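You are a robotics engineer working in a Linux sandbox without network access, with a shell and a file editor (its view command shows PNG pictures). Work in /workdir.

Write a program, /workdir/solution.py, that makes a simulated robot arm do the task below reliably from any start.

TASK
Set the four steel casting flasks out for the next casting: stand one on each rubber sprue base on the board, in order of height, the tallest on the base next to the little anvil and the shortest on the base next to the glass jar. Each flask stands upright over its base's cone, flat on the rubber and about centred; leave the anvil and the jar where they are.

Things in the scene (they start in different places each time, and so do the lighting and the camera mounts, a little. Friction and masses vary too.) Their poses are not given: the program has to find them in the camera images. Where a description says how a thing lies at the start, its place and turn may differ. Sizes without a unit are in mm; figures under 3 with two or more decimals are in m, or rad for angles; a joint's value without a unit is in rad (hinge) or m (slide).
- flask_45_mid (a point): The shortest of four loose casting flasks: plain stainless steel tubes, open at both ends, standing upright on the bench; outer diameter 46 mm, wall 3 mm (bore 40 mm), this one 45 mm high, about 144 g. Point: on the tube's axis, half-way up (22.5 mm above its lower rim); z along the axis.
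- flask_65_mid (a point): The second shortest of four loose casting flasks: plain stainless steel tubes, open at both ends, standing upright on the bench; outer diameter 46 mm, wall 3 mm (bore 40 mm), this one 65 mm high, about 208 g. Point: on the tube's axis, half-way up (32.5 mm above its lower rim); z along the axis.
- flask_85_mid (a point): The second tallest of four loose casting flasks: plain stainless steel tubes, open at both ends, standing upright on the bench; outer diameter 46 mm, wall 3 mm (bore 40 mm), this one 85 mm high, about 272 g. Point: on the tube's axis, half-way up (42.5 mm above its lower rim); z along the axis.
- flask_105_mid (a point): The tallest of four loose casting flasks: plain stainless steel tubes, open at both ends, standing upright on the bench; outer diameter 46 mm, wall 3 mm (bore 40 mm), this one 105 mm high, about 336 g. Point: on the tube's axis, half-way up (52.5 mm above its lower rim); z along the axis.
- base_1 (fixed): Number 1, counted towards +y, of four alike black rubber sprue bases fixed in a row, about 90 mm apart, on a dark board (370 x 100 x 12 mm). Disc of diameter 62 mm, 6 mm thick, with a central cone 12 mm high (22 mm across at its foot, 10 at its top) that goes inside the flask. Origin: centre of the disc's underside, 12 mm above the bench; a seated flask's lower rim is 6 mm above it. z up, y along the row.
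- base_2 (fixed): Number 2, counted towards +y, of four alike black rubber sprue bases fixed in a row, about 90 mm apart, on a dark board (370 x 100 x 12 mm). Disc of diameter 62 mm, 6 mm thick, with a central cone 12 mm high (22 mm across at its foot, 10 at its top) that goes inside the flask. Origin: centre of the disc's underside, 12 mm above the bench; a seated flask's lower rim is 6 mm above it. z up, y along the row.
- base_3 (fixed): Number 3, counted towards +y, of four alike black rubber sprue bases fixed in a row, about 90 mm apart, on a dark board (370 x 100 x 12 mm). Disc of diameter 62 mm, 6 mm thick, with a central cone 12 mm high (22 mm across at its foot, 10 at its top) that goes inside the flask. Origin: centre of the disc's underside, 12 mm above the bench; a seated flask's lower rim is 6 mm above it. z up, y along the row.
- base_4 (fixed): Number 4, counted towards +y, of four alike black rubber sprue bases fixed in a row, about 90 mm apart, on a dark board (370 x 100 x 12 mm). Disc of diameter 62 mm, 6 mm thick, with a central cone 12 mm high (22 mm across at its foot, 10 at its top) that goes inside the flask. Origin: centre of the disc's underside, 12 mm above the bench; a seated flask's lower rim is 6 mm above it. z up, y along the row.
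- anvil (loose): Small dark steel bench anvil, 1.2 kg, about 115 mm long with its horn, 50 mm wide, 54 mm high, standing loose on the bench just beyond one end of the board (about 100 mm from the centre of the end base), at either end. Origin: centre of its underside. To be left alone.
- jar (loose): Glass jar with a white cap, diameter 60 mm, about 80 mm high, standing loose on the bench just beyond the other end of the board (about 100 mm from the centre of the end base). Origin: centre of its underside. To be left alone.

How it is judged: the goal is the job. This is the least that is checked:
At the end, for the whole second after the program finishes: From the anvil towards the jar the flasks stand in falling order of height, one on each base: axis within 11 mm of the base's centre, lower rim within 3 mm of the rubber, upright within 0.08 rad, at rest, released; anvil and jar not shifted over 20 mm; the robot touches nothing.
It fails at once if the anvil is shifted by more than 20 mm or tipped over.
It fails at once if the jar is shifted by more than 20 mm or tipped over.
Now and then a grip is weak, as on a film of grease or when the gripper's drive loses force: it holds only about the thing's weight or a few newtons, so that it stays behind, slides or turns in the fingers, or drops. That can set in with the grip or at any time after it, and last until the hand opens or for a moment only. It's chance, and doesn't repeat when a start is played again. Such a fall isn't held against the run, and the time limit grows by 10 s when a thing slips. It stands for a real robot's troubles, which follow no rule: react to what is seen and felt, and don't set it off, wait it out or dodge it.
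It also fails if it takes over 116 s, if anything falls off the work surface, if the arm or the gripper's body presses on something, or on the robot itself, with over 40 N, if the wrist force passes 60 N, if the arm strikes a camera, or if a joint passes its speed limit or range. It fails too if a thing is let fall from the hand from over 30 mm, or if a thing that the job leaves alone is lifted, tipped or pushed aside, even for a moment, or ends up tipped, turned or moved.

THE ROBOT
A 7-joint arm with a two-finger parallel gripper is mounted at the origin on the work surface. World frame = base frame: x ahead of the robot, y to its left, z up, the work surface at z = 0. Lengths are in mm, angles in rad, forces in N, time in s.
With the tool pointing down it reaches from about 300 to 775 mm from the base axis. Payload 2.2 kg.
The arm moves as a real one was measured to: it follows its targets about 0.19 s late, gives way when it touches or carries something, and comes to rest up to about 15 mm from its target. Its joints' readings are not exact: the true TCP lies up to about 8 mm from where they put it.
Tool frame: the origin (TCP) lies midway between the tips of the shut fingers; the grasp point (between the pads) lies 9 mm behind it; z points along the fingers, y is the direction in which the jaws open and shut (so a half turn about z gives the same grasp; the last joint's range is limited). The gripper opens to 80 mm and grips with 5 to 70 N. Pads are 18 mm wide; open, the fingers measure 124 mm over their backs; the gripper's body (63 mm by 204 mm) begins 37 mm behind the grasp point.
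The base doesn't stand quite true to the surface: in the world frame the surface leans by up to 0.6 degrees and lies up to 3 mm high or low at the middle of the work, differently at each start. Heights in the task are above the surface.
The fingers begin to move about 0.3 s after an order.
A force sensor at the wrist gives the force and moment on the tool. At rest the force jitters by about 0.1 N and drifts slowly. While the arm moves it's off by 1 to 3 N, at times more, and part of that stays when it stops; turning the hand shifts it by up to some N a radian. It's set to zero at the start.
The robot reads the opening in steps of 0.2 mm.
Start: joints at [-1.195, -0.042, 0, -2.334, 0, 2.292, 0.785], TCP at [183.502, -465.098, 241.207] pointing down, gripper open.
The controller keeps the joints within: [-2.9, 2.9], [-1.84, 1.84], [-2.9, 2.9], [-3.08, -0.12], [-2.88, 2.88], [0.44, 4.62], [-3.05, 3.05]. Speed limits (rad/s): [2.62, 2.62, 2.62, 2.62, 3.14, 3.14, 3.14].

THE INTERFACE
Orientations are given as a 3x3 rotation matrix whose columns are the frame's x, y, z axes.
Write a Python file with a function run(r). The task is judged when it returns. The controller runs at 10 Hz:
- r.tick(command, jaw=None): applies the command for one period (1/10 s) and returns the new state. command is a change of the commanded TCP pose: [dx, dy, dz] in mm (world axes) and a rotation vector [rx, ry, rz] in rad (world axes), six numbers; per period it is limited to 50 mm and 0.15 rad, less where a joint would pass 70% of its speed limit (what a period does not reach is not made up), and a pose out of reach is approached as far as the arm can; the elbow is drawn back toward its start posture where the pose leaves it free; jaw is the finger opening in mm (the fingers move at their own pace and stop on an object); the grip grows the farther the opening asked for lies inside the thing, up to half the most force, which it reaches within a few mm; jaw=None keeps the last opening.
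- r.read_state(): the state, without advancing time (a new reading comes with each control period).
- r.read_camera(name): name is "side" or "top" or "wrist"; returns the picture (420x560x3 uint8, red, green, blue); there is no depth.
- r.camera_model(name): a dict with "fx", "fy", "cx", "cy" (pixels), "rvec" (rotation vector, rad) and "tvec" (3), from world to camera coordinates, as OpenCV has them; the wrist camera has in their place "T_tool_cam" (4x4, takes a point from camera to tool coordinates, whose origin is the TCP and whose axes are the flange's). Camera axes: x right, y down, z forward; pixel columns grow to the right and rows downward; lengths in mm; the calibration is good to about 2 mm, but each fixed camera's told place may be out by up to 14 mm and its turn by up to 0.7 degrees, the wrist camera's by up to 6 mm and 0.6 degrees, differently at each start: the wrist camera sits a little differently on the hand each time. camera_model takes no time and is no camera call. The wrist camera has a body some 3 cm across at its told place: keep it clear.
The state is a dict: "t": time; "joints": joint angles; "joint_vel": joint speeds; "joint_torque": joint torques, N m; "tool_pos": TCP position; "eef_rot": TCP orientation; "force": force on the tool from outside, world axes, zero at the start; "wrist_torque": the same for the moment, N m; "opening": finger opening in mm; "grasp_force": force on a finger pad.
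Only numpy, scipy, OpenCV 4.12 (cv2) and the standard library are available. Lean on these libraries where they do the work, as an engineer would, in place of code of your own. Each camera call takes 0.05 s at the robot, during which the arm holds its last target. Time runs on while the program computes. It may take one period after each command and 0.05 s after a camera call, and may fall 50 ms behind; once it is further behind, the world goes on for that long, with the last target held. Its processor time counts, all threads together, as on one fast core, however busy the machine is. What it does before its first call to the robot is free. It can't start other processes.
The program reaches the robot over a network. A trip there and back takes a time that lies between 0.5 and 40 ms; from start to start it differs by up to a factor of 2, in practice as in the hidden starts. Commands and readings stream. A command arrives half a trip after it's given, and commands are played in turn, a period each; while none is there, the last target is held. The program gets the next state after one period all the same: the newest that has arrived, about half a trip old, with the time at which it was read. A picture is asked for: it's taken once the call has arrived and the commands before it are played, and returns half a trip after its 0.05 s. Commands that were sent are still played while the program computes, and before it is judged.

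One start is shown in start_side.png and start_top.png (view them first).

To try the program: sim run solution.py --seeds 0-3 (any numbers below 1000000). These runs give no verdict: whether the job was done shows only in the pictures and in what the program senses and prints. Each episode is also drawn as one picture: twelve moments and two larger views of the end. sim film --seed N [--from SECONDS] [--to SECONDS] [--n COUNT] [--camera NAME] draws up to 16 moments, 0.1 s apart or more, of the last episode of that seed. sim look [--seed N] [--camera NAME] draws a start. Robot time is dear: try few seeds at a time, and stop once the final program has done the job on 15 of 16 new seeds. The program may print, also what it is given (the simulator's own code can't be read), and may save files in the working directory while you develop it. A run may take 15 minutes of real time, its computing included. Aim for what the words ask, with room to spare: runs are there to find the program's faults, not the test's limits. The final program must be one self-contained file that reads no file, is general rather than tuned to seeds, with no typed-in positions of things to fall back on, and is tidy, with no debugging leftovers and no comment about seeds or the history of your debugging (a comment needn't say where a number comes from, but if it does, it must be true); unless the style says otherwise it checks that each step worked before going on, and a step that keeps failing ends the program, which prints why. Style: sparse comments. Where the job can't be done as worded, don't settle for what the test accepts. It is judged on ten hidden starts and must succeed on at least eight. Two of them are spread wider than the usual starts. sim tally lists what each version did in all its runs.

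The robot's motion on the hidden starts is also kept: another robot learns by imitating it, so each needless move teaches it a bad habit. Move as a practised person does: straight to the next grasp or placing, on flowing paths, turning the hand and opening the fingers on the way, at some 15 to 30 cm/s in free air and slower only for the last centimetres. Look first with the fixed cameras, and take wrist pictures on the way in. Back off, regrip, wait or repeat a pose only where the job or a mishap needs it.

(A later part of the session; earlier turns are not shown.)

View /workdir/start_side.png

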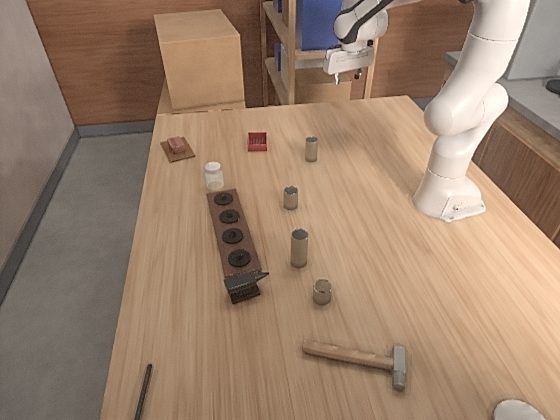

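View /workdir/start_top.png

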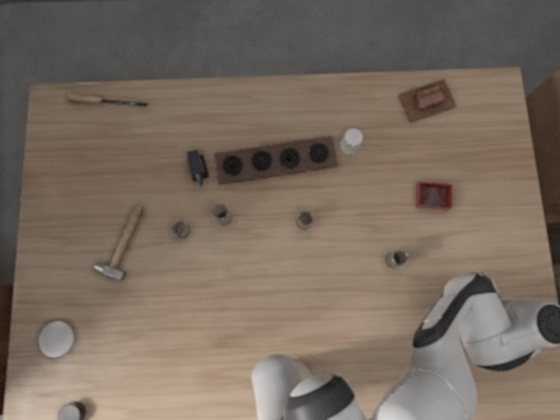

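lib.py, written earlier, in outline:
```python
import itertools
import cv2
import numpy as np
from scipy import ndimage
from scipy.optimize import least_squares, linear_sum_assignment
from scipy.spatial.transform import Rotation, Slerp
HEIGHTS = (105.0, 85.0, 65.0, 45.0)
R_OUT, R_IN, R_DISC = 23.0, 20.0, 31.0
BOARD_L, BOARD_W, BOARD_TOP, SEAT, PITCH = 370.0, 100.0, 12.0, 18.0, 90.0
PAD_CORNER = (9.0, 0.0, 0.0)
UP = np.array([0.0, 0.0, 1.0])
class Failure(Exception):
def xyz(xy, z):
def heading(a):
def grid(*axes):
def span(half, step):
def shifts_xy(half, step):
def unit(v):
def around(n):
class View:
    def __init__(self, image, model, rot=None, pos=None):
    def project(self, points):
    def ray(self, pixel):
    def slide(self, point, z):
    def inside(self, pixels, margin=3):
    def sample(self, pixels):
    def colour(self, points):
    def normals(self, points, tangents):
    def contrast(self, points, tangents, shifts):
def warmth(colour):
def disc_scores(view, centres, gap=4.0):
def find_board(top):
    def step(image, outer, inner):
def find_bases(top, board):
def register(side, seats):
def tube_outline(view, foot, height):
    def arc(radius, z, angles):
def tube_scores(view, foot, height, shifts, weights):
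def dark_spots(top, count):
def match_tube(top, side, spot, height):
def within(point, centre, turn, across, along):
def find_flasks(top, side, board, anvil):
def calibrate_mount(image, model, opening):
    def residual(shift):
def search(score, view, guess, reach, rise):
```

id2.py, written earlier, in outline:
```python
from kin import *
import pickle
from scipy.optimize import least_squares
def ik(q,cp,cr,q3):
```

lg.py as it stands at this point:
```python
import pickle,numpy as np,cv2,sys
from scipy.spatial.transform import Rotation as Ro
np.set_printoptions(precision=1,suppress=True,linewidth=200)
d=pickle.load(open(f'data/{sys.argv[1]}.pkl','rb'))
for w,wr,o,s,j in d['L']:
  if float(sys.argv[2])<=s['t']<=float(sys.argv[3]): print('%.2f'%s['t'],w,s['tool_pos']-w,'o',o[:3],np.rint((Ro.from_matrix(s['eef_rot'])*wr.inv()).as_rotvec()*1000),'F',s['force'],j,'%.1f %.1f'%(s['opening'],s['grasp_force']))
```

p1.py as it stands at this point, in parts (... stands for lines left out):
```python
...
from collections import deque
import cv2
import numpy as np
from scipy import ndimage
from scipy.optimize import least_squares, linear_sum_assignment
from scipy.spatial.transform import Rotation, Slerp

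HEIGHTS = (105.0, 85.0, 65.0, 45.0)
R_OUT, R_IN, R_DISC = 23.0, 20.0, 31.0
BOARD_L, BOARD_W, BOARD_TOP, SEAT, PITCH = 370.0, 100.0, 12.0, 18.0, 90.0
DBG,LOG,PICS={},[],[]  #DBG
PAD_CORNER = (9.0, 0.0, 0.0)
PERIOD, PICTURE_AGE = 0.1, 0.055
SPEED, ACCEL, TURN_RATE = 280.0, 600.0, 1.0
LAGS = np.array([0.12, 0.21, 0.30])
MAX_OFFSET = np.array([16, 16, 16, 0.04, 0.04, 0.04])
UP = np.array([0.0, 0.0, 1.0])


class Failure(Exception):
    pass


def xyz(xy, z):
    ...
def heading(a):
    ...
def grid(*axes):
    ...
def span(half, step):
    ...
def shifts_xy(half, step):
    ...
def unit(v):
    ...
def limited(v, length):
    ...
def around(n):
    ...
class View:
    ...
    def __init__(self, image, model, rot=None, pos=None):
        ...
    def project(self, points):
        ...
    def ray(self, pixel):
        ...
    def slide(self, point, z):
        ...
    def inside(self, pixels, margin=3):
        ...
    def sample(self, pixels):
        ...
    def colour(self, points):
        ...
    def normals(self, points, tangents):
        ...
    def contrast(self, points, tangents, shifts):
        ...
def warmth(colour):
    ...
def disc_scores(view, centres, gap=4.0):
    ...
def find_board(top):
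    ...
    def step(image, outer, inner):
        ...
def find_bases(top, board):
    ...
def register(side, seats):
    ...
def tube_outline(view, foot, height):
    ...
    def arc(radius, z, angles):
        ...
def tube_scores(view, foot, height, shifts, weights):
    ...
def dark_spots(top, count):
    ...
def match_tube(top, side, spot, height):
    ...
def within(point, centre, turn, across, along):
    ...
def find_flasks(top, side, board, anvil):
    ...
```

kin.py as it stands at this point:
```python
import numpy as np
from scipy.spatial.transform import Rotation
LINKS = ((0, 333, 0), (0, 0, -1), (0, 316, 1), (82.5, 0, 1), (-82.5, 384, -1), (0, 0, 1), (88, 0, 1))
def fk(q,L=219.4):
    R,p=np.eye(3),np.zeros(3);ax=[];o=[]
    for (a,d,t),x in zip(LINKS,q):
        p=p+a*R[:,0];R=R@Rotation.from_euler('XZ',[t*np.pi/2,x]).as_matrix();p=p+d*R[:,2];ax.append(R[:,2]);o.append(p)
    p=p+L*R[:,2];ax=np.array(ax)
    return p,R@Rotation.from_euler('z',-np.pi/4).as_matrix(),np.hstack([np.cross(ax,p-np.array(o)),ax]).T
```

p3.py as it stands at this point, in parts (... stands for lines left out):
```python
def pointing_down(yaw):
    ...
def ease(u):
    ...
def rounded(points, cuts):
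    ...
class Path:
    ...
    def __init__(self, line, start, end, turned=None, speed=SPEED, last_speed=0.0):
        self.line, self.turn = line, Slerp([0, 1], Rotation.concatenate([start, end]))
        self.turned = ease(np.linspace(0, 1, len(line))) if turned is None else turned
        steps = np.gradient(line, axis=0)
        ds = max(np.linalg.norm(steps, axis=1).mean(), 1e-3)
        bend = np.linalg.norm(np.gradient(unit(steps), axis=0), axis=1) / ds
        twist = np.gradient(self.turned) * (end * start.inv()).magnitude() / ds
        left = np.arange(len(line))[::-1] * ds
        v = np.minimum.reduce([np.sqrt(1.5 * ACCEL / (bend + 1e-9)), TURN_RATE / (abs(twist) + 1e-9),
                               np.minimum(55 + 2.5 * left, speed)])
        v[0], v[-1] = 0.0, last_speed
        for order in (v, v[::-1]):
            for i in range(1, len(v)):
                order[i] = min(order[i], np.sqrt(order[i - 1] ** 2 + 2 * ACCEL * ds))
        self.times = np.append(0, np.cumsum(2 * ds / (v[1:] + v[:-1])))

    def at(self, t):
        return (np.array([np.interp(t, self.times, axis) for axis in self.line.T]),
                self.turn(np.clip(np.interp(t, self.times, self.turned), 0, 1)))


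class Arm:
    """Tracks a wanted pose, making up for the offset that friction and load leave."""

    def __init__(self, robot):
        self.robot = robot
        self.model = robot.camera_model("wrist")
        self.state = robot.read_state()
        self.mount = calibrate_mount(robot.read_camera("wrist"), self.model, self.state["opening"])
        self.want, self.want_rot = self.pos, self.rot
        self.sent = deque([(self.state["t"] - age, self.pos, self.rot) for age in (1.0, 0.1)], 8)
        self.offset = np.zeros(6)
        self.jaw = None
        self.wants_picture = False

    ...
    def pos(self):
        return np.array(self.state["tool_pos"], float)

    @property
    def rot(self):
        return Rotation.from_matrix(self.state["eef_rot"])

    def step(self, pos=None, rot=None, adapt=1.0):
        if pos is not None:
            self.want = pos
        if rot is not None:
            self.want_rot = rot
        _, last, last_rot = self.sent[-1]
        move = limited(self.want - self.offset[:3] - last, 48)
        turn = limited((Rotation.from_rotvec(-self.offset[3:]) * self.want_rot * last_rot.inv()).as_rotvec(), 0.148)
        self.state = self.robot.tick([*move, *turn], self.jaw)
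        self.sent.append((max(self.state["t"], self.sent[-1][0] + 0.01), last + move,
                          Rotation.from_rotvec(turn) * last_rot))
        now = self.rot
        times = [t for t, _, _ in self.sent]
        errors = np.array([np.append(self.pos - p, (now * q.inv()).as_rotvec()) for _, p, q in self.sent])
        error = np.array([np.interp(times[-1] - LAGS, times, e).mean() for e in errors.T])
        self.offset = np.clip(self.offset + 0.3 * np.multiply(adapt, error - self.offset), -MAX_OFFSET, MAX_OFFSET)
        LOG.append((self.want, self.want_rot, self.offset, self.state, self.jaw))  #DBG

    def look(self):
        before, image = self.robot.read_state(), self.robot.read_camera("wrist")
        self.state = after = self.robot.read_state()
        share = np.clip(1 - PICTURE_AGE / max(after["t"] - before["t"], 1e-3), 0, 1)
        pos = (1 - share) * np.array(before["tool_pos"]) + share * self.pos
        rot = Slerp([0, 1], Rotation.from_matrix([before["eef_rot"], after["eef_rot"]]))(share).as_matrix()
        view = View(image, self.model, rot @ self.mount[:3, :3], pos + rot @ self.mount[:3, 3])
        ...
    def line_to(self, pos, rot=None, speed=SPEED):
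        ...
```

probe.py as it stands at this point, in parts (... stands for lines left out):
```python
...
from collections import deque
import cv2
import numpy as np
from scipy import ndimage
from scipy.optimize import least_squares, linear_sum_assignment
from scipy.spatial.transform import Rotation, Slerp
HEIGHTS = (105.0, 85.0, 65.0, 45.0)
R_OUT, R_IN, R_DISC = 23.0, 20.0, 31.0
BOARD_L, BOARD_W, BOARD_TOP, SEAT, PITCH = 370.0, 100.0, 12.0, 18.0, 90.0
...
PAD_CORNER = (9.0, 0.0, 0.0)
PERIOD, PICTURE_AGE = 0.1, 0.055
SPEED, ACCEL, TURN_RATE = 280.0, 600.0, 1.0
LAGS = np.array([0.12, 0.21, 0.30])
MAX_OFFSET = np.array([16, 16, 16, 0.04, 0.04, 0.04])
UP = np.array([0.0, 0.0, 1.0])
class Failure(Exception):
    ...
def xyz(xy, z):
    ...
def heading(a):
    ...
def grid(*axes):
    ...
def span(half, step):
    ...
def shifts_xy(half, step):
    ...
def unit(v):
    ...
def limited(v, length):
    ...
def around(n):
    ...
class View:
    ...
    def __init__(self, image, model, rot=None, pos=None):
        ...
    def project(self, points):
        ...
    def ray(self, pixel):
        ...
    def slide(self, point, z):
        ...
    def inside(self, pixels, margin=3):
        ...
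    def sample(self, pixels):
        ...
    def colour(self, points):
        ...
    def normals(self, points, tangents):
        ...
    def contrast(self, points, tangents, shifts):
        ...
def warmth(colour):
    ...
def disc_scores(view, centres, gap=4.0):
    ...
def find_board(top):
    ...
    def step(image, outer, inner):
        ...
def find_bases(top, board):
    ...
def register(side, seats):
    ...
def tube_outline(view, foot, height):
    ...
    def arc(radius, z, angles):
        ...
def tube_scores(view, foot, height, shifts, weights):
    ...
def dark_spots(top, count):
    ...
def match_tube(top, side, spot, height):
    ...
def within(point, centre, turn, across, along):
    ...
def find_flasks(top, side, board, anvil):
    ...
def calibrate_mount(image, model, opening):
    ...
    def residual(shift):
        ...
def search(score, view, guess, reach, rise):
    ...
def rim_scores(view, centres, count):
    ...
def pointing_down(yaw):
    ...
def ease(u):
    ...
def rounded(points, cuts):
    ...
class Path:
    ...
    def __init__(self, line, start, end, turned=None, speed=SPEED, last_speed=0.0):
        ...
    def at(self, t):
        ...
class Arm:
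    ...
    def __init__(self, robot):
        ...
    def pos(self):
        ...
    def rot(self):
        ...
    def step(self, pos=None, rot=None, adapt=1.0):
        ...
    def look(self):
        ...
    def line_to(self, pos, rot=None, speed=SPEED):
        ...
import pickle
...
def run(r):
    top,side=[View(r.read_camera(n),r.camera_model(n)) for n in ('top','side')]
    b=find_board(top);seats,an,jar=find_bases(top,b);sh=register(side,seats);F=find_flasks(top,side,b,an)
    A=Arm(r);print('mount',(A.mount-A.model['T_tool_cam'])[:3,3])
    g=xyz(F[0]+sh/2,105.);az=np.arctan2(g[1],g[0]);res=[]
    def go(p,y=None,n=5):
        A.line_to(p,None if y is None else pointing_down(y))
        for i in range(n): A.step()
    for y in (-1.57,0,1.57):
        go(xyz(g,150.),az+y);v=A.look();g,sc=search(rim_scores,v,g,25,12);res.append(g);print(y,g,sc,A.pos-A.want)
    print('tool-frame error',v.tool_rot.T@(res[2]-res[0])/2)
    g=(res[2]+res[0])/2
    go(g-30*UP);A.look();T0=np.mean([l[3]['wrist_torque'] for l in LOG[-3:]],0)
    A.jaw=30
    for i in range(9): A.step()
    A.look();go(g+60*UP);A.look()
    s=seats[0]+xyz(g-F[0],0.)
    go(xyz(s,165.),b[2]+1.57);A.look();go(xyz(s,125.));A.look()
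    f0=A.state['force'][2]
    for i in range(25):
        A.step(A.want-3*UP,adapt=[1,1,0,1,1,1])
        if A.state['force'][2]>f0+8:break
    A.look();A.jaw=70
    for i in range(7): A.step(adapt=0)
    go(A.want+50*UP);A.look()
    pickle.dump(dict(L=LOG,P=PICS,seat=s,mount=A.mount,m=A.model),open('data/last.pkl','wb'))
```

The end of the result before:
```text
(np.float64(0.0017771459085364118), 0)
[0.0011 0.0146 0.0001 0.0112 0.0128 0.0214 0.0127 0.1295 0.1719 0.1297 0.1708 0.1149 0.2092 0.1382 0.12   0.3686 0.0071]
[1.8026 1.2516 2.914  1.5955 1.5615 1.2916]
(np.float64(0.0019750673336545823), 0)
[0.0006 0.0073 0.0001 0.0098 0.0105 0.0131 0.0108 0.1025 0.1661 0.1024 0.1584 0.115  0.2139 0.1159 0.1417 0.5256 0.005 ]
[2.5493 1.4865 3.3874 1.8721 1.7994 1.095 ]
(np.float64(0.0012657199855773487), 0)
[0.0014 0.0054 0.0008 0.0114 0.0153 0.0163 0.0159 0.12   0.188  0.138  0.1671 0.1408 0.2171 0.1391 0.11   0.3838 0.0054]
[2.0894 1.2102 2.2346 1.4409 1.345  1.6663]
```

```bash
cd /workdir; python3 - <<'E'
s=open('p1.py').read()
s=s.replace("PAD_CORNER = (9.0, 0.0, 0.0)","PAD_CORNER = (7.5, 0.0, -0.5)")
s=s.replace("""LAGS = np.array([0.12, 0.21, 0.30])
MAX_OFFSET = np.array([16, 16, 16, 0.04, 0.04, 0.04])
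""","""LINKS = ((0, 333, 0), (0, 0, -1), (0, 316, 1), (82.5, 0, 1), (-82.5, 384, -1), (0, 0, 1), (88, 0, 1))
DEAD_BAND = np.array([1, 9, 1, 11, 13, 17, 13]) * 1e-3
EXTRA_LAG = np.array([0, 55, 0, 45, 5, 90, 10]) * 1e-3
GIVE = 5e-6  # rad per N mm
LAGS = np.array([0.15, 0.24, 0.34])
MAX_OFFSET = np.array([12, 12, 12, 0.03, 0.03, 0.03])
TUNE=dict(ff=.9,eps=.004,kp=.4,ki=.1,lag=1)  #DBG
""")
open('p1.py','w').write(s)
s=open('p3.py').read()
s=s.replace("55 + 2.5 * left","40 + 2.2 * left")
s=s.replace('class Arm:','''def jacobian(joints, tcp):
    rot, origin, columns = np.eye(3), np.zeros(3), []
    for (a, d, twist), q in zip(LINKS, joints):
        origin = origin + a * rot[:, 0]
        rot = rot @ Rotation.from_euler("XZ", [twist * np.pi / 2, q]).as_matrix()
        origin = origin + d * rot[:, 2]
        columns.append(np.append(np.cross(rot[:, 2], tcp - origin), rot[:, 2]))
    return np.array(columns).T


class Arm:''')
a=s.index("        self.sent = deque");b=s.index("    @property")
s=s[:a]+'''        self.sent, self.sent_rot = self.pos, self.rot
        self.past = deque([(self.state["t"], self.pos, self.rot)], 6)
        self.error, self.offset, self.sliding = np.zeros(6), np.zeros(6), np.zeros(7)
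        self.jaw, self.load = None, 0.0

'''+s[b:]
a=s.index("    def step(");b=s.index("    def look")
s=s[:a]+'''    def step(self, pos=None, rot=None, adapt=1.0):
        pos, rot = self.want if pos is None else pos, self.want_rot if rot is None else rot
        jac = jacobian(self.state["joints"], self.pos)
        travel = np.linalg.pinv(jac) @ np.append(pos - self.want, (rot * self.want_rot.inv()).as_rotvec())
        self.sliding = np.clip(self.sliding + travel / TUNE['eps'], -1, 1)
        lead = jac @ (TUNE['ff'] * DEAD_BAND * self.sliding + TUNE['lag'] * EXTRA_LAG * travel / PERIOD + GIVE * self.load * jac[2])
        lead -= np.clip(self.offset + TUNE['kp'] * self.error, -MAX_OFFSET, MAX_OFFSET)
        move = limited(pos + lead[:3] - self.sent, 48)
        turn = limited((Rotation.from_rotvec(lead[3:]) * rot * self.sent_rot.inv()).as_rotvec(), 0.148)
        self.state = self.robot.tick([*move, *turn], self.jaw)
        self.want, self.want_rot = pos, rot
        self.sent, self.sent_rot = self.sent + move, Rotation.from_rotvec(turn) * self.sent_rot
        self.past.append((self.state["t"], pos, rot))
        now, times = self.rot, [t for t, _, _ in self.past]
        errors = np.array([np.append(self.pos - p, (now * q.inv()).as_rotvec()) for _, p, q in self.past])
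        self.error = np.multiply(adapt, [np.interp(times[-1] - LAGS, times, e).mean() for e in errors.T])
        self.offset = np.clip(self.offset + TUNE['ki'] * self.error, -MAX_OFFSET, MAX_OFFSET)
        LOG.append((self.want, self.want_rot, self.error, self.state, self.jaw))  #DBG

'''+s[b:]
open('p3.py','w').write(s)
E
cat p1.py p2.py p3.py > lib.py; cat > tune.py <<'E'
import lib,itertools
from lib import *
from id2 import ik,fk,q0
from multiprocessing import Pool
lib.calibrate_mount=lambda *a:np.eye(4)
class Fake:
    def __init__(s,rng):
        s.q=q0.copy();s.c=q0.copy();s.v=np.zeros(7);s.t=0;s.buf=[q0]*6;s.w=0
        s.d=DEAD_BAND*rng.uniform(.65,1.45,7);s.tau=(.12+EXTRA_LAG)*rng.uniform(.88,1.12,7);s.b=rng.normal(0,.002,7);s.g=rng.uniform(4,7)*1e-6
    def camera_model(s,n):pass
    read_camera=camera_model
    def read_state(s):
        p,R,s.J=fk(s.q,219.6);return dict(t=s.t,tool_pos=p,eef_rot=R,joints=s.q,opening=80)
    def tick(s,c,j):
        p,R,J=fk(s.c,219.6);n=ik(s.c,p+c[:3],Rotation.from_rotvec(c[3:])*Rotation.from_matrix(R),0)
        for k in range(5):
            s.buf.append(s.c+(n-s.c)*(k+1)/5);e=s.buf.pop(0)-s.q+s.b-s.g*s.w*s.J[2]
            s.v+=((e-np.clip(e,-s.d,s.d))/s.tau-s.v)*.42;s.q=s.q+s.v*.02
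        s.c=n;s.t+=.1;return s.read_state()
def ev(T):
    lib.TUNE.update(T);rng=np.random.default_rng(0);E=[];W=[]
    for e in range(4):
        r=Fake(rng);A=Arm(r)
        for k in range(6):
            g=np.array([rng.uniform(350,520) if k%2==0 else rng.uniform(570,680),rng.uniform(-250,250),70]);r.w=A.load=2.5*(k%2)
            P=Path(rounded(np.array([A.want,A.want+60*UP,g+80*UP,g]),[(35,40),(50,40)]),A.want_rot,pointing_down(-1.4+rng.normal()*.2));a=A.want
            for t in np.arange(.1,P.times[-1]+.5,.1):
                A.step(*P.at(t))
                if k and t<1 and A.pos[2]<a[2]+25:W.append(np.hypot(*(A.pos-a)[:2]))
            E.append(np.append(A.pos-g,(A.rot*A.want_rot.inv()).as_rotvec()[:2]*1000))
    return np.append(np.sqrt((np.array(E)**2).mean(0)),max(W))
Ts=[dict(ff=0,eps=.004,kp=0,ki=.3,lag=0)]+[dict(ff=f,eps=e,kp=p,ki=i,lag=1) for f in (.8,1) for e in (.001,.004) for p in (0,.4,.7) for i in (.05,.15,.3)]
for T,x in zip(Ts,Pool(4).map(ev,Ts)):print(T,x.round(1))
E
OMP_NUM_THREADS=1 python3 tune.py
```

```text
{'ff': 0, 'eps': 0.004, 'kp': 0, 'ki': 0.3, 'lag': 0} [ 5.4  1.8  3.7  5.1 11.1 15.2]
{'ff': 0.8, 'eps': 0.001, 'kp': 0, 'ki': 0.05, 'lag': 1} [1.4 1.7 2.3 3.  5.1 7.2]
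{'ff': 0.8, 'eps': 0.001, 'kp': 0, 'ki': 0.15, 'lag': 1} [ 2.5  1.   5.2  4.   6.4 10.3]
{'ff': 0.8, 'eps': 0.001, 'kp': 0, 'ki': 0.3, 'lag': 1} [ 5.2  2.   7.   4.6 12.6  9.3]
{'ff': 0.8, 'eps': 0.001, 'kp': 0.4, 'ki': 0.05, 'lag': 1} [0.9 0.9 2.2 2.1 3.1 6.3]
{'ff': 0.8, 'eps': 0.001, 'kp': 0.4, 'ki': 0.15, 'lag': 1} [2.4 0.9 3.9 2.4 6.  7.5]
{'ff': 0.8, 'eps': 0.001, 'kp': 0.4, 'ki': 0.3, 'lag': 1} [ 4.8  1.4  4.8  3.  10.1  7.6]
{'ff': 0.8, 'eps': 0.001, 'kp': 0.7, 'ki': 0.05, 'lag': 1} [1.7 0.7 2.6 2.1 4.4 5.5]
{'ff': 0.8, 'eps': 0.001, 'kp': 0.7, 'ki': 0.15, 'lag': 1} [3.1 0.9 3.9 2.3 7.8 5.9]
{'ff': 0.8, 'eps': 0.001, 'kp': 0.7, 'ki': 0.3, 'lag': 1} [ 5.2  1.6  5.   3.6 12.7  7.6]
{'ff': 0.8, 'eps': 0.004, 'kp': 0, 'ki': 0.05, 'lag': 1} [2.4 1.8 1.8 3.9 6.4 5.7]
{'ff': 0.8, 'eps': 0.004, 'kp': 0, 'ki': 0.15, 'lag': 1} [1.5 0.8 3.7 2.9 5.2 7.7]
{'ff': 0.8, 'eps': 0.004, 'kp': 0, 'ki': 0.3, 'lag': 1} [2.2 1.3 4.9 3.8 7.7 8.1]
{'ff': 0.8, 'eps': 0.004, 'kp': 0.4, 'ki': 0.05, 'lag': 1} [1.8 1.1 1.2 2.9 4.6 4.7]
{'ff': 0.8, 'eps': 0.004, 'kp': 0.4, 'ki': 0.15, 'lag': 1} [1.1 0.8 2.  2.  3.2 7. ]
{'ff': 0.8, 'eps': 0.004, 'kp': 0.4, 'ki': 0.3, 'lag': 1} [2.1 0.6 2.1 1.9 3.9 7.4]
{'ff': 0.8, 'eps': 0.004, 'kp': 0.7, 'ki': 0.05, 'lag': 1} [2.1 0.9 1.5 2.7 5.  5.3]
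{'ff': 0.8, 'eps': 0.004, 'kp': 0.7, 'ki': 0.15, 'lag': 1} [2.1 0.8 2.2 1.9 5.1 7.3]
{'ff': 0.8, 'eps': 0.004, 'kp': 0.7, 'ki': 0.3, 'lag': 1} [3.2 1.1 2.8 1.9 7.9 7.9]
{'ff': 1, 'eps': 0.001, 'kp': 0, 'ki': 0.05, 'lag': 1} [1.  1.6 2.5 4.3 4.2 6.9]
{'ff': 1, 'eps': 0.001, 'kp': 0, 'ki': 0.15, 'lag': 1} [3.1 1.  5.6 5.4 8.1 9.6]
{'ff': 1, 'eps': 0.001, 'kp': 0, 'ki': 0.3, 'lag': 1} [ 6.1  2.2  7.7  5.6 14.  10.6]
{'ff': 1, 'eps': 0.001, 'kp': 0.4, 'ki': 0.05, 'lag': 1} [1.5 0.9 2.6 3.3 4.1 5.4]
{'ff': 1, 'eps': 0.001, 'kp': 0.4, 'ki': 0.15, 'lag': 1} [3.2 1.  4.5 3.8 8.  7. ]
{'ff': 1, 'eps': 0.001, 'kp': 0.4, 'ki': 0.3, 'lag': 1} [ 5.7  1.7  5.7  4.1 12.1  8.8]
{'ff': 1, 'eps': 0.001, 'kp': 0.7, 'ki': 0.05, 'lag': 1} [2.5 0.8 3.1 3.1 6.2 4.3]
{'ff': 1, 'eps': 0.001, 'kp': 0.7, 'ki': 0.15, 'lag': 1} [3.9 1.1 4.6 3.  9.9 6.5]
{'ff': 1, 'eps': 0.001, 'kp': 0.7, 'ki': 0.3, 'lag': 1} [ 6.   1.8  5.7  4.3 14.4  8.6]
{'ff': 1, 'eps': 0.004, 'kp': 0, 'ki': 0.05, 'lag': 1} [2.2 1.7 2.2 4.3 6.  5.7]
{'ff': 1, 'eps': 0.004, 'kp': 0, 'ki': 0.15, 'lag': 1} [1.5 0.8 3.8 3.7 5.1 7.4]
{'ff': 1, 'eps': 0.004, 'kp': 0, 'ki': 0.3, 'lag': 1} [2.6 1.4 5.2 4.  8.4 7.9]
{'ff': 1, 'eps': 0.004, 'kp': 0.4, 'ki': 0.05, 'lag': 1} [1.9 1.1 1.4 3.5 4.4 4.7]
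{'ff': 1, 'eps': 0.004, 'kp': 0.4, 'ki': 0.15, 'lag': 1} [1.2 0.8 2.1 2.6 3.2 7.2]
{'ff': 1, 'eps': 0.004, 'kp': 0.4, 'ki': 0.3, 'lag': 1} [2.  0.6 2.2 2.  3.6 6.9]
{'ff': 1, 'eps': 0.004, 'kp': 0.7, 'ki': 0.05, 'lag': 1} [2.3 0.9 1.7 3.3 5.4 5.5]
{'ff': 1, 'eps': 0.004, 'kp': 0.7, 'ki': 0.15, 'lag': 1} [2.3 0.9 2.4 2.5 5.9 7.2]
{'ff': 1, 'eps': 0.004, 'kp': 0.7, 'ki': 0.3, 'lag': 1} [3.3 1.1 2.9 1.3 8.3 7.8]
```

```bash
cd /workdir; sed -i "/^TUNE=/d" p1.py; sed -i "s/TUNE\['eps'\]/0.002/; s/TUNE\['ff'\]/0.85/; s/TUNE\['lag'\] \* //; s/TUNE\['kp'\]/0.4/; s/TUNE\['ki'\]/0.06/" p3.py
cat > p4.py <<'E'


def yaw_of(rot, pos):
    """The hand's yaw, unwrapped as the last joint has it."""
    x, middle = rot.as_matrix()[:, 0], np.arctan2(pos[1], pos[0]) + np.pi / 4
    return middle + (np.arctan2(x[1], x[0]) - middle + np.pi) % (2 * np.pi) - np.pi


def yaw_allowed(yaws, pos):
    return abs(yaws - np.arctan2(pos[1], pos[0]) - np.pi / 4) < 2.8


def hand_gaps(points, yaws, things, opening, hang=None):
    """Level gap between each part of the hand and each thing, and the TCP height that clears it."""
    # Parts as: centre x, y, half sizes x, y, rounding, height of the underside above the TCP.
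    parts = [(0, s * (opening / 2 + 10), 11, 10, 0, 0) for s in (-1, 1)]
    parts += [(0, 0, 32, 102, 0, 46), (76, -18, 22, 22, 0, 72)]
    if hang is not None:
        parts.append((0, 0, 0, 0, R_OUT, -hang))
    cx, cy, hx, hy, radius, lift = np.array(parts, float).T[..., None]
    d = things[:, :2] - points[..., None, None, :2]
    cos, sin = np.cos(yaws)[:, None, None], np.sin(yaws)[:, None, None]
    x, y = d[..., 0] * cos + d[..., 1] * sin, d[..., 0] * sin - d[..., 1] * cos
    gaps = np.hypot(np.maximum(abs(x - cx) - hx, 0), np.maximum(abs(y - cy) - hy, 0)) - radius - things[:, 2]
    return gaps, things[:, 3] - lift


def crowding(point, yaws, things):
    gaps, clear = hand_gaps(point, yaws, things, OPEN)
    gap = np.maximum(gaps, 2 * (point[2] - clear)).min((1, 2))
    return (np.maximum(32 - gap, 0) / 10) ** 2 + 1e3 * ~yaw_allowed(yaws, point)


def arch(arm, goal, rot, things, leave, enter, hang=None, last_speed=0.0):
    """The lowest up-over-down path that clears all things, with straight ends of the given lengths."""
    start = arm.want
    distance = max(np.hypot(*(goal - start)[:2]), 1e-3)
    u = np.linspace(0, 1, 50)
    first, last = yaw_of(arm.want_rot, start), yaw_of(rot, goal)
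    gaps, clear = hand_gaps(start + u[:, None] * (goal - start), first + ease(u) * (last - first), things,
                            OPEN if hang is None else 2 * R_OUT, hang)
    from_ends = np.minimum(u, 1 - u) * distance
    near = gaps < np.minimum(from_ends - 3, 22)[:, None, None]
    floor = np.maximum(np.where(near, clear + 15, 0).max((1, 2)), (from_ends > 25) * (CLUTTER_TOP + (hang or 0)))
    options = []
    lift = span(60, 15) + 60
    for z0, z1 in grid(start[2] + 1.6 * leave + 1 + lift, goal[2] + enter + 35 + lift).reshape(-1, 2):
        a, b = xyz(start, z0), xyz(goal, z1)
        cut = min(np.linalg.norm(b - a) / 2, 70)
        line = rounded(np.array([start, a, b, goal]), [(z0 - start[2] - leave, cut), (cut, z1 - goal[2] - enter)])
        done = np.hypot(*(line - start)[:, :2].T) / distance
        options.append((len(line) + 100 * max((np.interp(done, u, floor) - line[:, 2]).max(), 0), line, done))
    _, line, done = min(options, key=lambda option: option[0])
    if distance < 30:
        done = np.linspace(0, 1.6, len(line))
    return Path(line, arm.want_rot, rot, ease(done), last_speed=last_speed)


class Approach:
    """Runs a path whose goal is corrected on the way; it passes the gate height only once cleared."""

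    def __init__(self, arm, path, gate):
        self.arm, self.path = arm, path
        self.goal, self.cleared = path.line[-1].copy(), False
        self.t, self.shift, self.drift = 0.0, np.zeros(3), np.zeros(3)
        self.gate_time = path.times[np.flatnonzero(path.line[:, 2] >= self.goal[2] + gate)[-1]]
        self.waited = 0

    @property
    def done(self):
        return self.t >= self.path.times[-1]

    @property
    def left(self):
        """Level distance and height of the hand from the goal."""
        d = self.arm.pos - self.goal
        return np.hypot(*d[:2]), d[2]

    def step(self, before_picture=False, adapt=1.0):
        due = self.goal - self.path.line[-1] - self.shift
        self.drift += limited(limited(0.6 * due, 8) - self.drift, 4)
        self.shift = self.shift + self.drift
        # A picture holds up the stream of commands, so the step before it is longer.
        dt = PERIOD * (1.4 if before_picture else 1.0)
        if self.t <= self.gate_time and not (self.cleared and np.hypot(*due[:2]) < 8):
            self.waited += self.gate_time - self.t < dt
            dt = min(dt, 0.6 * (self.gate_time - self.t))
        self.t += dt
        pos, rot = self.path.at(self.t)
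        self.arm.step(pos + self.shift, rot, adapt)


class Mishap(Exception):
    pass


class Job:
    def __init__(self, robot):
        self.arm = Arm(robot)
        self.top, self.side = (View(robot.read_camera(n), robot.camera_model(n)) for n in ("top", "side"))
        self.board = find_board(self.top)
        seats, anvil, jar = find_bases(self.top, self.board)
        shift = register(self.side, seats)
        feet = find_flasks(self.top, self.side, self.board, anvil)
        self.places = np.vstack([feet, seats, anvil, jar])
        self.feet, self.seats, self.anvil, self.jar = self.places[:4], self.places[4:8], *self.places[8:]
        self.move_map(0.4 * shift)
        self.anchored = False

    def move_map(self, shift):
        self.places += shift
        self.board[:2] += shift[:2]
        self.top.pos, self.side.pos = self.top.pos + xyz(shift, 0.0), self.side.pos + xyz(shift, 0.0)

    def things(self, without):
        """Everything but one flask, as upright cylinders: x, y, radius, top."""
        rows = [(*foot[:2], R_OUT, foot[2] + HEIGHTS[k]) for k, foot in enumerate(self.feet) if k != without]
        rows += [(*seat[:2], 11, seat[2] + 12) for seat in self.seats]
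        rows += [(*(self.anvil + d * heading(self.board[2]))[:2], 30, 56) for d in span(44, 22)]
        return np.array(rows + [(*self.jar[:2], 34, 84)])

    def clutter(self, point, yaws):
        """How unlike bare bench the top camera shows the spots where low fingers would go."""
        if point[2] > CLUTTER_TOP:
            return 0.0
        bench = np.median(self.top.colour(xyz(point, 0.0) + shifts_xy(120, 12)), 0)
        spots = grid([-62, -52, -42, 42, 52, 62], span(14, 14)).reshape(-1, 2, 1, 1)
        spots = xyz(point, 25.0) + spots[:, 0] * heading(yaws + np.pi / 2) + spots[:, 1] * heading(yaws)
        d = self.top.colour(spots) - bench
        return 4 * np.maximum(0.5 * abs(d[..., 1]) + 3 * abs(d[..., 0] - d[..., 1]) - 0.15, 0).mean(0)

    def choose_yaws(self, k):
        """Hand yaws for taking and for setting down a flask: roomy, with little turning."""
        now = yaw_of(self.arm.want_rot, self.arm.want)
        yaws, rise = now + span(2.8, 0.1), (HEIGHTS[k] - DEPTHS[k]) * UP
        grasp, things = self.feet[k] + rise, self.things(k)
        take = crowding(grasp, yaws, things) + self.clutter(grasp, yaws) + 0.6 * (yaws - now) ** 2
        put = crowding(self.seats[k] + rise, yaws, things) + 3 * np.cos(yaws - self.board[2]) ** 2
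        turn = abs(yaws[:, None] - yaws)
        cost = take[:, None] + put + 0.8 * turn ** 2 + 1e3 * (turn > 2.8)
        return yaws[list(np.unravel_index(cost.argmin(), cost.shape))]

    def in_sight(self, centre, radius):
        arm = self.arm
        rot = arm.state["eef_rot"]
        p = (centre + radius * around(12) - arm.pos - rot @ arm.mount[:3, 3]) @ rot @ arm.mount[:3, :3]
        return np.mean((abs(p[:, 0]) < 0.52 * p[:, 2]) & (abs(p[:, 1] + 0.06 * p[:, 2]) < 0.34 * p[:, 2])) > 0.8

    def pick(self, k, yaw):
        """Grips a standing flask; returns its foot and its axis in tool coordinates."""
        arm, height, depth = self.arm, HEIGHTS[k], DEPTHS[k]
        things = self.things(k)
        between = np.hypot(*(things[:, :2] - arm.want[:2]).T) < 30
        leave = np.max(things[between, 3] + 4 - arm.want[2], initial=0)
        path = arch(arm, self.feet[k] + (height - depth) * UP, pointing_down(yaw), things, leave,
                    depth + (20 if self.anchored else 35))
        move = Approach(arm, path, depth + 10)
        arm.jaw = OPEN
        fixes, pause = 0, 0
        while not move.done:
            rim = self.feet[k] + height * UP
            aside, above = move.left
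            due = (aside < 60 and self.in_sight(rim, R_OUT) or aside < 10) if fixes == 0 else above < depth + 38
            snap = due and fixes < 2 and pause <= 0
            move.step(snap)
            pause -= 1
            self.check_seated()
            if np.linalg.norm(arm.state["force"]) > BUMP:
                raise Mishap("the hand met something on its way in")
            if snap:
                pause = 1
                found, score = search(rim_scores, arm.look(), rim, *((8, 4) if fixes else (27, 10)))
                print('  rim',k,'%.1f'%arm.state['t'],np.array(move.left),found,found-rim,'%.2f'%score)  #DBG
                if score > RIM_SEEN:
                    if not self.anchored:
                        self.move_map((found - rim) * [1, 1, 0.5])
                        self.anchored = True
                    self.feet[k] = found - height * UP
                    move.goal, move.cleared, fixes = found - depth * UP, True, fixes + 1
            if move.waited > 10:
                raise Mishap("it is not where it was expected")
        arm.jaw = SHUT
        for _ in range(15):
            arm.step(move.goal, adapt=float(arm.state["opening"] > 60))
            if arm.state["grasp_force"] > 15 or arm.state["opening"] < 2 * R_OUT + 0.5:
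                break
        print('  grip','%.1f'%arm.state['t'],arm.pos-move.goal,arm.state['opening'],arm.state['grasp_force'],arm.state['force'])  #DBG
        if abs(arm.state["opening"] - 2 * R_OUT) > 3:
            raise Mishap("the fingers did not close on it")
        level = np.array([1, 0, 1])
        return arm.rot.inv().apply(self.feet[k] - arm.pos) * level, unit(arm.rot.inv().apply(UP) * level)

    def carry(self, k, yaw, foot, axis):
        """Takes the held flask to its base and lowers it until the rubber bears it."""
        arm, height = self.arm, HEIGHTS[k]
        rot = pointing_down(yaw) * Rotation.align_vectors([-UP], [axis])[0]
        path = arch(arm, self.seats[k] - rot.apply(foot), rot, self.things(k), 18, 25, foot[2], CREEP)
        move = Approach(arm, path, 20)
        empty = arm.state["force"][2]
        arm.load = WEIGHT_PER_MM * height
        fixes, pause = 0, 0
        while True:
            aside, above = move.left
            due = (aside < 45 and self.in_sight(self.seats[k], R_DISC) or aside < 10) if fixes == 0 else above < 42
            snap = due and fixes < 2 and pause <= 0 and above > 20
            if move.done:
                arm.step(xyz(move.goal, arm.want[2] - CREEP * PERIOD), adapt=LEVEL)
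            else:
                move.step(snap, LEVEL if above < 10 else 1.0)
            pause -= 1
            aside, above = move.left
            if arm.state["opening"] < 2 * R_OUT - 3:
                raise Mishap("it slipped out of the fingers")
            self.feet[k, :2] = (arm.pos + arm.rot.apply(foot))[:2]
            if fixes and above < 24 and arm.state["force"][2] > empty + 3.5:
                break
            if np.linalg.norm(arm.state["force"]) > BUMP or above < -14 or move.waited > 12:
                raise Failure("carry")
            if snap:
                pause = 1
                view = arm.look()
                found, score = find_seat(view, self.seats[k], foot, axis, height, 8 if fixes else 22)
                print('  seat',k,'%.1f'%arm.state['t'],np.array(move.left),found,found-self.seats[k],'%.2f'%score)  #DBG
                if score > SEAT_SEEN:
                    self.seats[k:] += found - self.seats[k]
                    move.goal, move.cleared, fixes = found - rot.apply(foot), True, fixes + 1
        print('  down','%.1f'%arm.state['t'],arm.pos-move.goal,arm.pos+arm.rot.apply(foot)-self.seats[k],arm.state['force'])  #DBG
        if abs(above) < 6:
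            self.seats[k:, 2] += above
        self.feet[k] = self.seats[k]

    def release(self):
        arm = self.arm
        arm.jaw, arm.load = OPEN, 0.0
        rest = xyz(arm.want, arm.pos[2])
        for _ in range(15):
            arm.step(rest, adapt=0.0)
            if arm.state["opening"] > 2 * R_OUT + 1.5:
                return
        raise Failure("the fingers do not open")

    def check_seated(self):
        """Looks at the flask just set down, once the rising hand has its rim in view."""
        k = self.unchecked
        if k is None or self.arm.pos[2] < self.feet[k, 2] + HEIGHTS[k] + 2:
            return
        self.unchecked = None
        view = self.arm.look()
        rim = self.seats[k] + HEIGHTS[k] * UP
        found, score = search(rim_scores, view, rim, 12, 8)
        print('  CHECK',k,'%.1f'%self.arm.state['t'],found-rim,'%.2f'%score)  #DBG

    def run(self):
        self.unchecked = None
        for k in range(4):
            take, put = self.choose_yaws(k)
            print('flask',k,self.feet[k],'%.2f %.2f'%(take,put))  #DBG
            self.carry(k, put, *self.pick(k, take))
            self.release()
            self.unchecked = k
        self.arm.line_to(self.arm.want + 70 * UP)
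        self.check_seated()


def run(r):
    cv2.setNumThreads(1)
    np.set_printoptions(precision=1,suppress=True,linewidth=160)  #DBG
    try:
        job = Job(r)
        job.run()
    except (Failure,Mishap) as failure:
        print("Stopped:", failure)
        for i in range(10): job.arm.step()  #DBG
        job.arm.look()  #DBG
    import pickle;pickle.dump(dict(L=LOG,P=PICS,mount=job.arm.mount,m=job.arm.model,D=DBG),open('data/last.pkl','wb'))  #DBG
E
cat >> p2.py <<'E'


def find_seat(view, guess, foot, axis, height, reach):
    """A base's centre from the part of its edge that the held flask does not hide."""
    ends = foot + np.array([-5.0, height])[:, None, None] * axis + (R_OUT + 2) * around(16)
    hidden = np.zeros(view.image.shape[:2], np.uint8)
    outline = view.project(view.tool_pos + ends.reshape(-1, 3) @ view.tool_rot.T)
    cv2.fillConvexPoly(hidden, cv2.convexHull(outline.astype(np.int32)), 1)
    hidden[int(view.project(view.tool_pos + view.tool_rot @ PAD_CORNER)[1]) - 5:] = 1

    def scores(view, centres, count):
        ring = around(2 * count)
        # On the near side the disc's outline is its lower edge.
        drop = 6.0 * (ring @ (view.pos - guess) > R_DISC)[:, None] * UP
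        inner, outer = (view.project(centres[:, None] + r * ring - drop) for r in (R_DISC - 1.3, R_DISC + 0.9))
        seen = cv2.remap(hidden, inner.astype(np.float32), None, cv2.INTER_NEAREST, borderValue=1) == 0
        step = (view.sample(outer) - view.sample(inner)) @ np.float32([2.5, -2, 0])
        return (np.tanh(step / 0.5) * seen).sum(1) / np.maximum(seen.sum(1), 0.35 * len(ring))

    return search(scores, view, guess, reach, 0)
E
sed -i 's/^UP = np/DEPTHS = (27.0, 27.0, 26.0, 21.0)\nOPEN, SHUT = 72.0, 32.0\nCLUTTER_TOP, CREEP, BUMP, WEIGHT_PER_MM = 48.0, 25.0, 18.0, 0.0314\nRIM_SEEN, SEAT_SEEN = 0.25, 0.2\nLEVEL = np.array([1, 1, 0, 1, 1, 1])\nUP = np/' p1.py
cat > go.sh <<'E'
cat p1.py p2.py p3.py p4.py > dev.py
for s in "$@"; do sim run dev.py --seeds $s | grep -v '^1 run'; mv data/last.pkl data/r$s.pkl; done
E
bash go.sh 0 1 2 3
```

```text
seed 0: ran (7.27 s, 0.33 s of it while the program computed)
  peaks (forces smoothed over 0.04 s; joint_speed as a share of its limit): {'wrist_N': 3.87, 'joint_speed': 0.3}
  printed:
    flask 0 [477.4  26.5   0. ] -1.50 -1.70
      rim 0 3.4 [ 8.9 41.9] [478.8  20.4 111.5] [ 1.4 -6.   6.5] 0.92
      rim 0 3.7 [ 6.4 23.6] [478.  22. 109.] [-0.8  1.5 -2.5] 0.93
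      grip 4.8 [ 1.1 -1.6 -0.1] 45.591 34.94607973610982 [-0.8 -0.5  3.3]
    Stopped: carry
seed 0 drawn, picture: /workdir/pics/film_35_0.png
seed 1: ran (8.23 s, 0.28 s of it while the program computed)
  peaks (forces smoothed over 0.04 s; joint_speed as a share of its limit): {'wrist_N': 3.4, 'joint_speed': 0.3}
  printed:
    flask 0 [507.7 341.7   0. ] -0.40 -1.20
      rim 0 4.1 [17.1 81.7] [523.7 332.2 105. ] [16.  -9.5  0. ] 0.75
      rim 0 4.5 [10.  36.2] [523.5 333.4 106.5] [-0.2  1.3  1.5] 0.62
      grip 5.7 [ 1.  -2.1 -0.7] 44.922999999999995 34.60028474619321 [-0.4  0.6  2.8]
    Stopped: carry
seed 1 drawn, picture: /workdir/pics/film_36_1.png
seed 2: ran (6.39 s, 0.34 s of it while the program computed)
  peaks (forces smoothed over 0.04 s; joint_speed as a share of its limit): {'wrist_N': 3.86, 'joint_speed': 0.29}
  printed:
    flask 0 [ 432.5 -276.3    0. ] -1.49 -1.69
      rim 0 2.3 [ 5.3 76.6] [ 421.9 -290.5   99.5] [-10.6 -14.2  -5.5] 0.71
      rim 0 2.6 [15.9 35.6] [ 423.4 -289.1  102. ] [1.5 1.5 2.5] 0.76
      grip 3.9 [-0.2 -1.8  2.3] 45.257 34.97544988640584 [-0.9  0.4  2.8]
    Stopped: carry
seed 2 drawn, picture: /workdir/pics/film_37_2.png
seed 3: ran (7.59 s, 0.34 s of it while the program computed)
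  peaks (forces smoothed over 0.04 s; joint_speed as a share of its limit): {'wrist_N': 3.71, 'joint_speed': 0.3}
  printed:
    flask 0 [517.1 114.2   0. ] -1.40 -1.50
      rim 0 3.6 [ 4.7 67.7] [522.1 121.2 105. ] [5. 7. 0.] 0.90
      rim 0 3.9 [12.6 31.1] [522.3 124.5 104.5] [ 0.2  3.3 -0.5] 0.92
      grip 5.1 [ 0.7 -1.5 -0.3] 45.591 34.84345297794789 [-0.4 -1.5  2.7]
    Stopped: carry
seed 3 drawn, picture: /workdir/pics/film_38_3.png
```

```bash
cd /workdir; python3 lg.py r0 2.2 7; python3 lg.py r2 1.5 5.5
```

```text
2.27 [ 392.9 -114.6  194.2] [-35.4 -56.3   9.9] o [-0.6  1.7  2. ] [-9.  2. 44.] F [2.2 0.7 0.9] 72.0 72.0 0.0
2.38 [407.2 -90.7 191. ] [-37.9 -56.3  10.2] o [-3.1  1.7  2.3] [-13.   1.  40.] F [-0.8 -0.7  0.5] 72.0 72.0 0.0
2.48 [421.5 -66.9 187.7] [-40.3 -56.4   8.7] o [-5.5  1.6  0.8] [-14.   0.  36.] F [-1.2  0.8 -1. ] 72.0 72.0 0.0
2.58 [435.8 -43.  184.5] [-38.1 -57.3   9.9] o [-3.3  0.7  2. ] [-12.  -9.  29.] F [-0.5 -0.6  0.4] 72.0 72.0 0.0
2.67 [450.1 -19.2 180.6] [-35.1 -57.6  12.4] o [-0.3  0.4  3.9] [ -5. -15.  21.] F [ 1.3  0.1 -0.8] 72.0 72.0 0.0
2.77 [462.3   1.3 174.1] [-31.2 -54.9  16.8] o [ 1.5 -0.3  5.1] [ -3. -15.  17.] F [ 2.3  0.6 -2.3] 72.0 72.0 0.0
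2.88 [471.3  16.3 164.2] [-25.7 -47.3  22.8] o [ 2.1 -0.9  5.2] [ -9. -12.  17.] F [ 1.5 -1.1  0.3] 72.0 72.0 0.0
2.98 [476.3  24.6 151.4] [-17.9 -34.4  28.7] o [ 2.2 -0.9  4.1] [-12. -12.  16.] F [ 1.8 -0.   0.7] 72.0 72.0 0.0
3.08 [477.4  26.5 135.3] [ -9.4 -18.5  34.1] o [1.7 0.1 1.9] [-10. -15.  14.] F [1.4 2.1 1.5] 72.0 72.0 0.0
3.17 [477.4  26.5 123.2] [-4.8 -5.9 31.3] o [-0.3  1.6 -1.5] [ -3. -13.  11.] F [ 1.3  0.6 -0.3] 72.0 72.0 0.0
3.27 [477.4  26.5 118.9] [-6.2 -0.9 16.4] o [-5.   1.1 -7.2] [ 5. -1.  8.] F [1.5 0.3 0.5] 72.0 72.0 0.0
3.47 [478.   23.8 110.1] [-11.7  -0.3   0.2] o [-11.1  -2.8 -12. ] [16. 26.  1.] F [ 0.3 -0.3 -1.2] 72.0 72.0 0.0
3.57 [478.5  21.8  99.7] [-10.9   0.2   8.3] o [-10.   -3.6  -8.6] [15. 25. -0.] F [ 0.4 -1.2 -0.6] 72.0 72.0 0.0
3.76 [478.2  21.9  92.2] [ 0.3 -1.2 14.7] o [ 0.3 -2.4  1.8] [ 6. -7.  2.] F [ 1.4 -0.5  0.5] 72.0 72.0 0.0
3.86 [478.1  21.9  86.4] [ 3.1 -0.5 17.5] o [ 2.9 -0.7  5.1] [  4. -12.   3.] F [ 1.2 -0.2  0.2] 72.0 72.0 0.0
3.96 [478.   22.   82.9] [ 2.9 -0.4 15.8] o [ 2.7 -0.3  5.1] [  3. -11.   3.] F [ 0.5  0.4 -0.1] 72.0 72.0 0.0
4.06 [478.  22.  82.] [ 0.8 -0.7  9.7] o [ 0.7 -0.6  2.6] [ 4. -3.  3.] F [ 0.9 -0.5  0.9] 72.0 72.0 0.0
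4.16 [478.  22.  82.] [-1.1 -1.3  3.5] o [-1.2 -1.3  0.3] [5. 5. 2.] F [ 0.9 -1.8 -0.9] 32.0 72.0 0.0
4.26 [478.  22.  82.] [-2.1 -2.1  0.1] o [-2.1 -2.1 -0.9] [4. 8. 1.] F [ 1.1 -0.9 -0.2] 32.0 72.0 0.0
4.36 [478.  22.  82.] [-1.6 -2.5 -0.4] o [-1.6 -2.5 -0.6] [1. 8. 1.] F [ 0.6 -0.4 -1. ] 32.0 72.0 0.0
4.46 [478.  22.  82.] [-0.3 -2.3 -0. ] o [-0.3 -2.3 -0.1] [-1.  5.  3.] F [ 1.2 -0.  -0.6] 32.0 69.3 0.0
4.56 [478.  22.  82.] [ 0.7 -1.9  0.2] o [ 0.7 -1.9  0.2] [-4.  3.  5.] F [ 1.1  0.2 -0.4] 32.0 60.3 0.0
4.66 [478.  22.  82.] [ 1.  -1.6  0.1] o [ 1.  -1.6  0.1] [-6.  2.  7.] F [ 0.7 -0.4 -0.1] 32.0 50.4 0.0
4.76 [478.  22.  82.] [ 1.1 -1.6 -0.1] o [ 0. -0. -0.] [-7.  1.  6.] F [-0.8 -0.5  3.3] 32.0 45.6 34.9
4.86 [478.   22.   85.1] [ 1.4 -1.5 -3.1] o [ 1.4 -1.5 -0. ] [-7.  2.  2.] F [-0.4 -0.6  2.9] 32.0 45.6 34.9
4.96 [478.   22.   85.1] [ 1.6 -1.5 -3. ] o [ 1.6 -1.5 -0.4] [-6.  1. -2.] F [ 0.8 -0.1 -3.6] 32.0 45.6 34.9
5.06 [478.   22.   85.1] [ 1.7 -1.6 -2.7] o [ 1.7 -1.6 -1.3] [-2.  2. -4.] F [ 0.8 -0.5 -4.2] 32.0 45.6 34.9
5.16 [478.   22.   85.1] [ 1.7 -1.8 -2.8] o [ 1.7 -1.8 -2.4] [ 1.  3. -4.] F [ 0.2 -0.6 -4.4] 32.0 45.6 34.9
5.26 [478.   22.   85.1] [ 1.7 -1.8 -2.8] o [ 1.7 -1.8 -2.8] [ 2.  3. -4.] F [ 0.6 -0.6 -3.8] 32.0 45.6 34.9
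5.36 [478.   22.   85.1] [ 1.7 -1.6 -2.7] o [ 1.7 -1.6 -2.7] [ 1.  3. -3.] F [ 0.6 -0.2 -3.8] 32.0 45.6 34.9
5.46 [478.   22.   85.1] [ 1.9 -1.2 -2.4] o [ 1.9 -1.2 -2.4] [ 1.  2. -2.] F [ 0.4 -0.6 -3.9] 32.0 45.6 34.9
5.56 [478.   22.   85.1] [ 2.  -0.8 -2. ] o [ 2.  -0.8 -2. ] [ 0.  2. -2.] F [ 0.8 -0.3 -3.7] 32.0 45.6 34.9
5.66 [478.   22.   85.1] [ 2.2 -0.6 -1.7] o [ 2.2 -0.6 -1.7] [-0.  1. -2.] F [ 0.9 -0.2 -4. ] 32.0 45.6 34.9
5.76 [478.   22.   85.1] [ 2.3 -0.6 -1.5] o [ 2.3 -0.6 -1.5] [-0.  1. -2.] F [ 0.8 -0.5 -4. ] 32.0 45.6 34.9
5.86 [478.   22.   85.1] [ 2.3 -0.8 -1.4] o [ 2.3 -0.8 -1.4] [-0.  1. -2.] F [ 0.8 -0.2 -4. ] 32.0 45.6 34.9
1.59 [ 350.9 -338.   196.9] [-48.8 -35.4  13. ] o [ 4.4  4.8 -1.3] [-3.  4. 88.] F [0.5 2.6 0.4] 72.0 72.0 0.0
1.69 [ 372.8 -321.4  191. ] [-52.1 -34.1  12.8] o [ 1.   6.1 -1.5] [ 0.  6. 81.] F [ 0.3 -0.9 -1.2] 72.0 72.0 0.0
1.79 [ 394.4 -305.1  184.2] [-54.6 -33.6  12.2] o [-1.6  6.4 -3. ] [ 3.  5. 69.] F [-0.4 -0.5 -0.8] 72.0 72.0 0.0
1.89 [ 412.7 -291.2  174.7] [-52.7 -30.9  14.4] o [-3.3  6.4 -4.3] [ 5.  2. 51.] F [-0.7 -0.1  1.5] 72.0 72.0 0.0
1.99 [ 424.9 -282.1  163.2] [-42.4 -26.7  21.2] o [-2.   3.8 -2.2] [-3. -3. 35.] F [-2.2  1.  -1.2] 72.0 72.0 0.0
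2.09 [ 431.5 -277.1  148.9] [-27.3 -20.   30.2] o [0.8 1.3 1. ] [-11.  -9.  22.] F [1.5 0.3 0.3] 72.0 72.0 0.0
2.19 [ 432.5 -276.3  127.9] [-12.3 -10.6  41.6] o [2.3 0.4 2. ] [-12. -11.  15.] F [0.8 1.5 1. ] 72.0 72.0 0.0
2.38 [ 430.2 -279.4  119.5] [ 0.5  5.6 13.9] o [-0.1  3.9 -6.6] [ 2. -6.  9.] F [-1.5 -0.2 -0.9] 72.0 72.0 0.0
2.48 [ 425.6 -285.5  114.4] [ 2.9 13.1  1.8] o [ -3.    5.  -12.2] [14.  2.  7.] F [-0.1 -0.1 -1.1] 72.0 72.0 0.0
2.67 [ 423.3 -288.9  102.4] [-3.1  8.8  4.1] o [ -7.8   2.3 -10.3] [18. 14.  2.] F [-1.4 -0.4 -0.6] 72.0 72.0 0.0
2.77 [ 423.2 -289.2   93.8] [-4.3  4.7 13. ] o [-6.6  1.2 -4.4] [13. 11.  0.] F [-0.   0.7 -0.5] 72.0 72.0 0.0
2.88 [ 423.3 -289.1   86.7] [-3.9  1.  18.3] o [-4.6 -0.2  0.3] [ 6.  3. -1.] F [-0.7 -0.2  0.1] 72.0 72.0 0.0
2.98 [ 423.3 -289.1   80.9] [-3.2 -0.4 18.9] o [-3.3 -0.7  2.3] [ 2. -3. -2.] F [ 0.1 -1.   0.7] 72.0 72.0 0.0
3.08 [ 423.4 -289.1   76.5] [-2.8  0.3 15.7] o [-2.7  0.3  2. ] [ 2. -4.  1.] F [-0.3 -0.4 -0.2] 72.0 72.0 0.0
3.17 [ 423.4 -289.1   75. ] [-2.4  1.2  9.7] o [-2.4  1.2  0.9] [ 4. -3.  3.] F [ 0.  -0.8 -0.1] 72.0 72.0 0.0
3.27 [ 423.4 -289.1   75. ] [-1.9  1.2  4.3] o [-1.8  1.2  0.2] [ 6. -1.  4.] F [-0.1 -0.3 -1.2] 32.0 72.0 0.0
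3.38 [ 423.4 -289.1   75. ] [-1.3  0.4  1.9] o [-1.2  0.4  0.6] [6. 1. 3.] F [-0.1 -0.5  0.2] 32.0 72.0 0.0
3.48 [ 423.4 -289.1   75. ] [-0.6 -0.9  2.1] o [-0.6 -0.9  1.9] [3. 1. 3.] F [-0.5 -0.3  0.3] 32.0 72.0 0.0
3.58 [ 423.4 -289.1   75. ] [-0.2 -1.7  2.5] o [-0.2 -1.7  2.5] [1. 1. 3.] F [ 0.2 -0.3  0.5] 32.0 69.3 0.0
3.67 [ 423.4 -289.1   75. ] [-0.2 -1.9  2.5] o [-0.2 -1.9  2.5] [-0.  2.  4.] F [-0.2 -0.7  0.3] 32.0 60.3 0.0
3.77 [ 423.4 -289.1   75. ] [-0.2 -1.8  2.4] o [-0.2 -1.8  2.4] [-1.  3.  4.] F [-0.3 -0.2  0.3] 32.0 50.4 0.0
3.88 [ 423.4 -289.1   75. ] [-0.2 -1.8  2.3] o [-0. -0.  0.] [-2.  4.  5.] F [-0.9  0.4  2.8] 32.0 45.3 35.0
3.98 [ 423.4 -289.1   78.1] [-0.1 -1.8 -0.8] o [-0.1 -1.8  0. ] [-3.  4.  6.] F [-1.3  0.6  4. ] 32.0 45.3 35.0
4.08 [ 423.4 -289.1   78.1] [ 0.1 -2.  -0.6] o [ 0.1 -2.   2. ] [-5.  4.  6.] F [ 0.3 -0.3 -3.4] 32.0 45.3 35.0
4.17 [ 423.4 -289.1   78.1] [ 0.4 -2.5 -0.3] o [ 0.4 -2.5  1.2] [-5.  4.  5.] F [-0.7 -0.4 -3.5] 32.0 45.3 35.0
4.28 [ 423.4 -289.1   78.1] [ 0.5 -2.7 -0.2] o [ 0.5 -2.7  0.2] [-4.  3.  1.] F [-0.  -0.2 -3.6] 32.0 45.3 35.0
4.38 [ 423.4 -289.1   78.1] [ 0.5 -2.6 -0.3] o [ 0.5 -2.6 -0.3] [-4.  3. -1.] F [-0.2 -0.2 -3.6] 32.0 45.3 35.0
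4.47 [ 423.4 -289.1   78.1] [ 0.6 -2.3 -0.3] o [ 0.6 -2.3 -0.3] [-3.  3. -3.] F [-0.1  0.1 -3.3] 32.0 45.3 35.0
4.58 [ 423.4 -289.1   78.1] [ 0.8 -2.  -0.4] o [ 0.8 -2.  -0.4] [-3.  3. -3.] F [ 0.2  0.3 -3.3] 32.0 45.3 35.0
4.67 [ 423.4 -289.1   78.1] [ 1.  -1.7 -0.5] o [ 1.  -1.7 -0.5] [-3.  3. -4.] F [ 0.1 -0.2 -3.3] 32.0 45.3 35.0
4.78 [ 423.4 -289.1   78.1] [ 1.  -1.5 -0.5] o [ 1.  -1.5 -0.5] [-3.  3. -5.] F [ 0.6 -0.2 -3.7] 32.0 45.3 35.0
4.88 [ 423.4 -289.1   78.1] [ 1.  -1.5 -0.6] o [ 1.  -1.5 -0.6] [-3.  3. -6.] F [ 0.4 -0.4 -3.6] 32.0 45.3 35.0
4.97 [ 423.4 -289.1   78.1] [ 1.  -1.5 -0.6] o [ 1.  -1.5 -0.6] [-3.  3. -6.] F [ 0.1 -0.4 -3.7] 32.0 45.3 35.0
```

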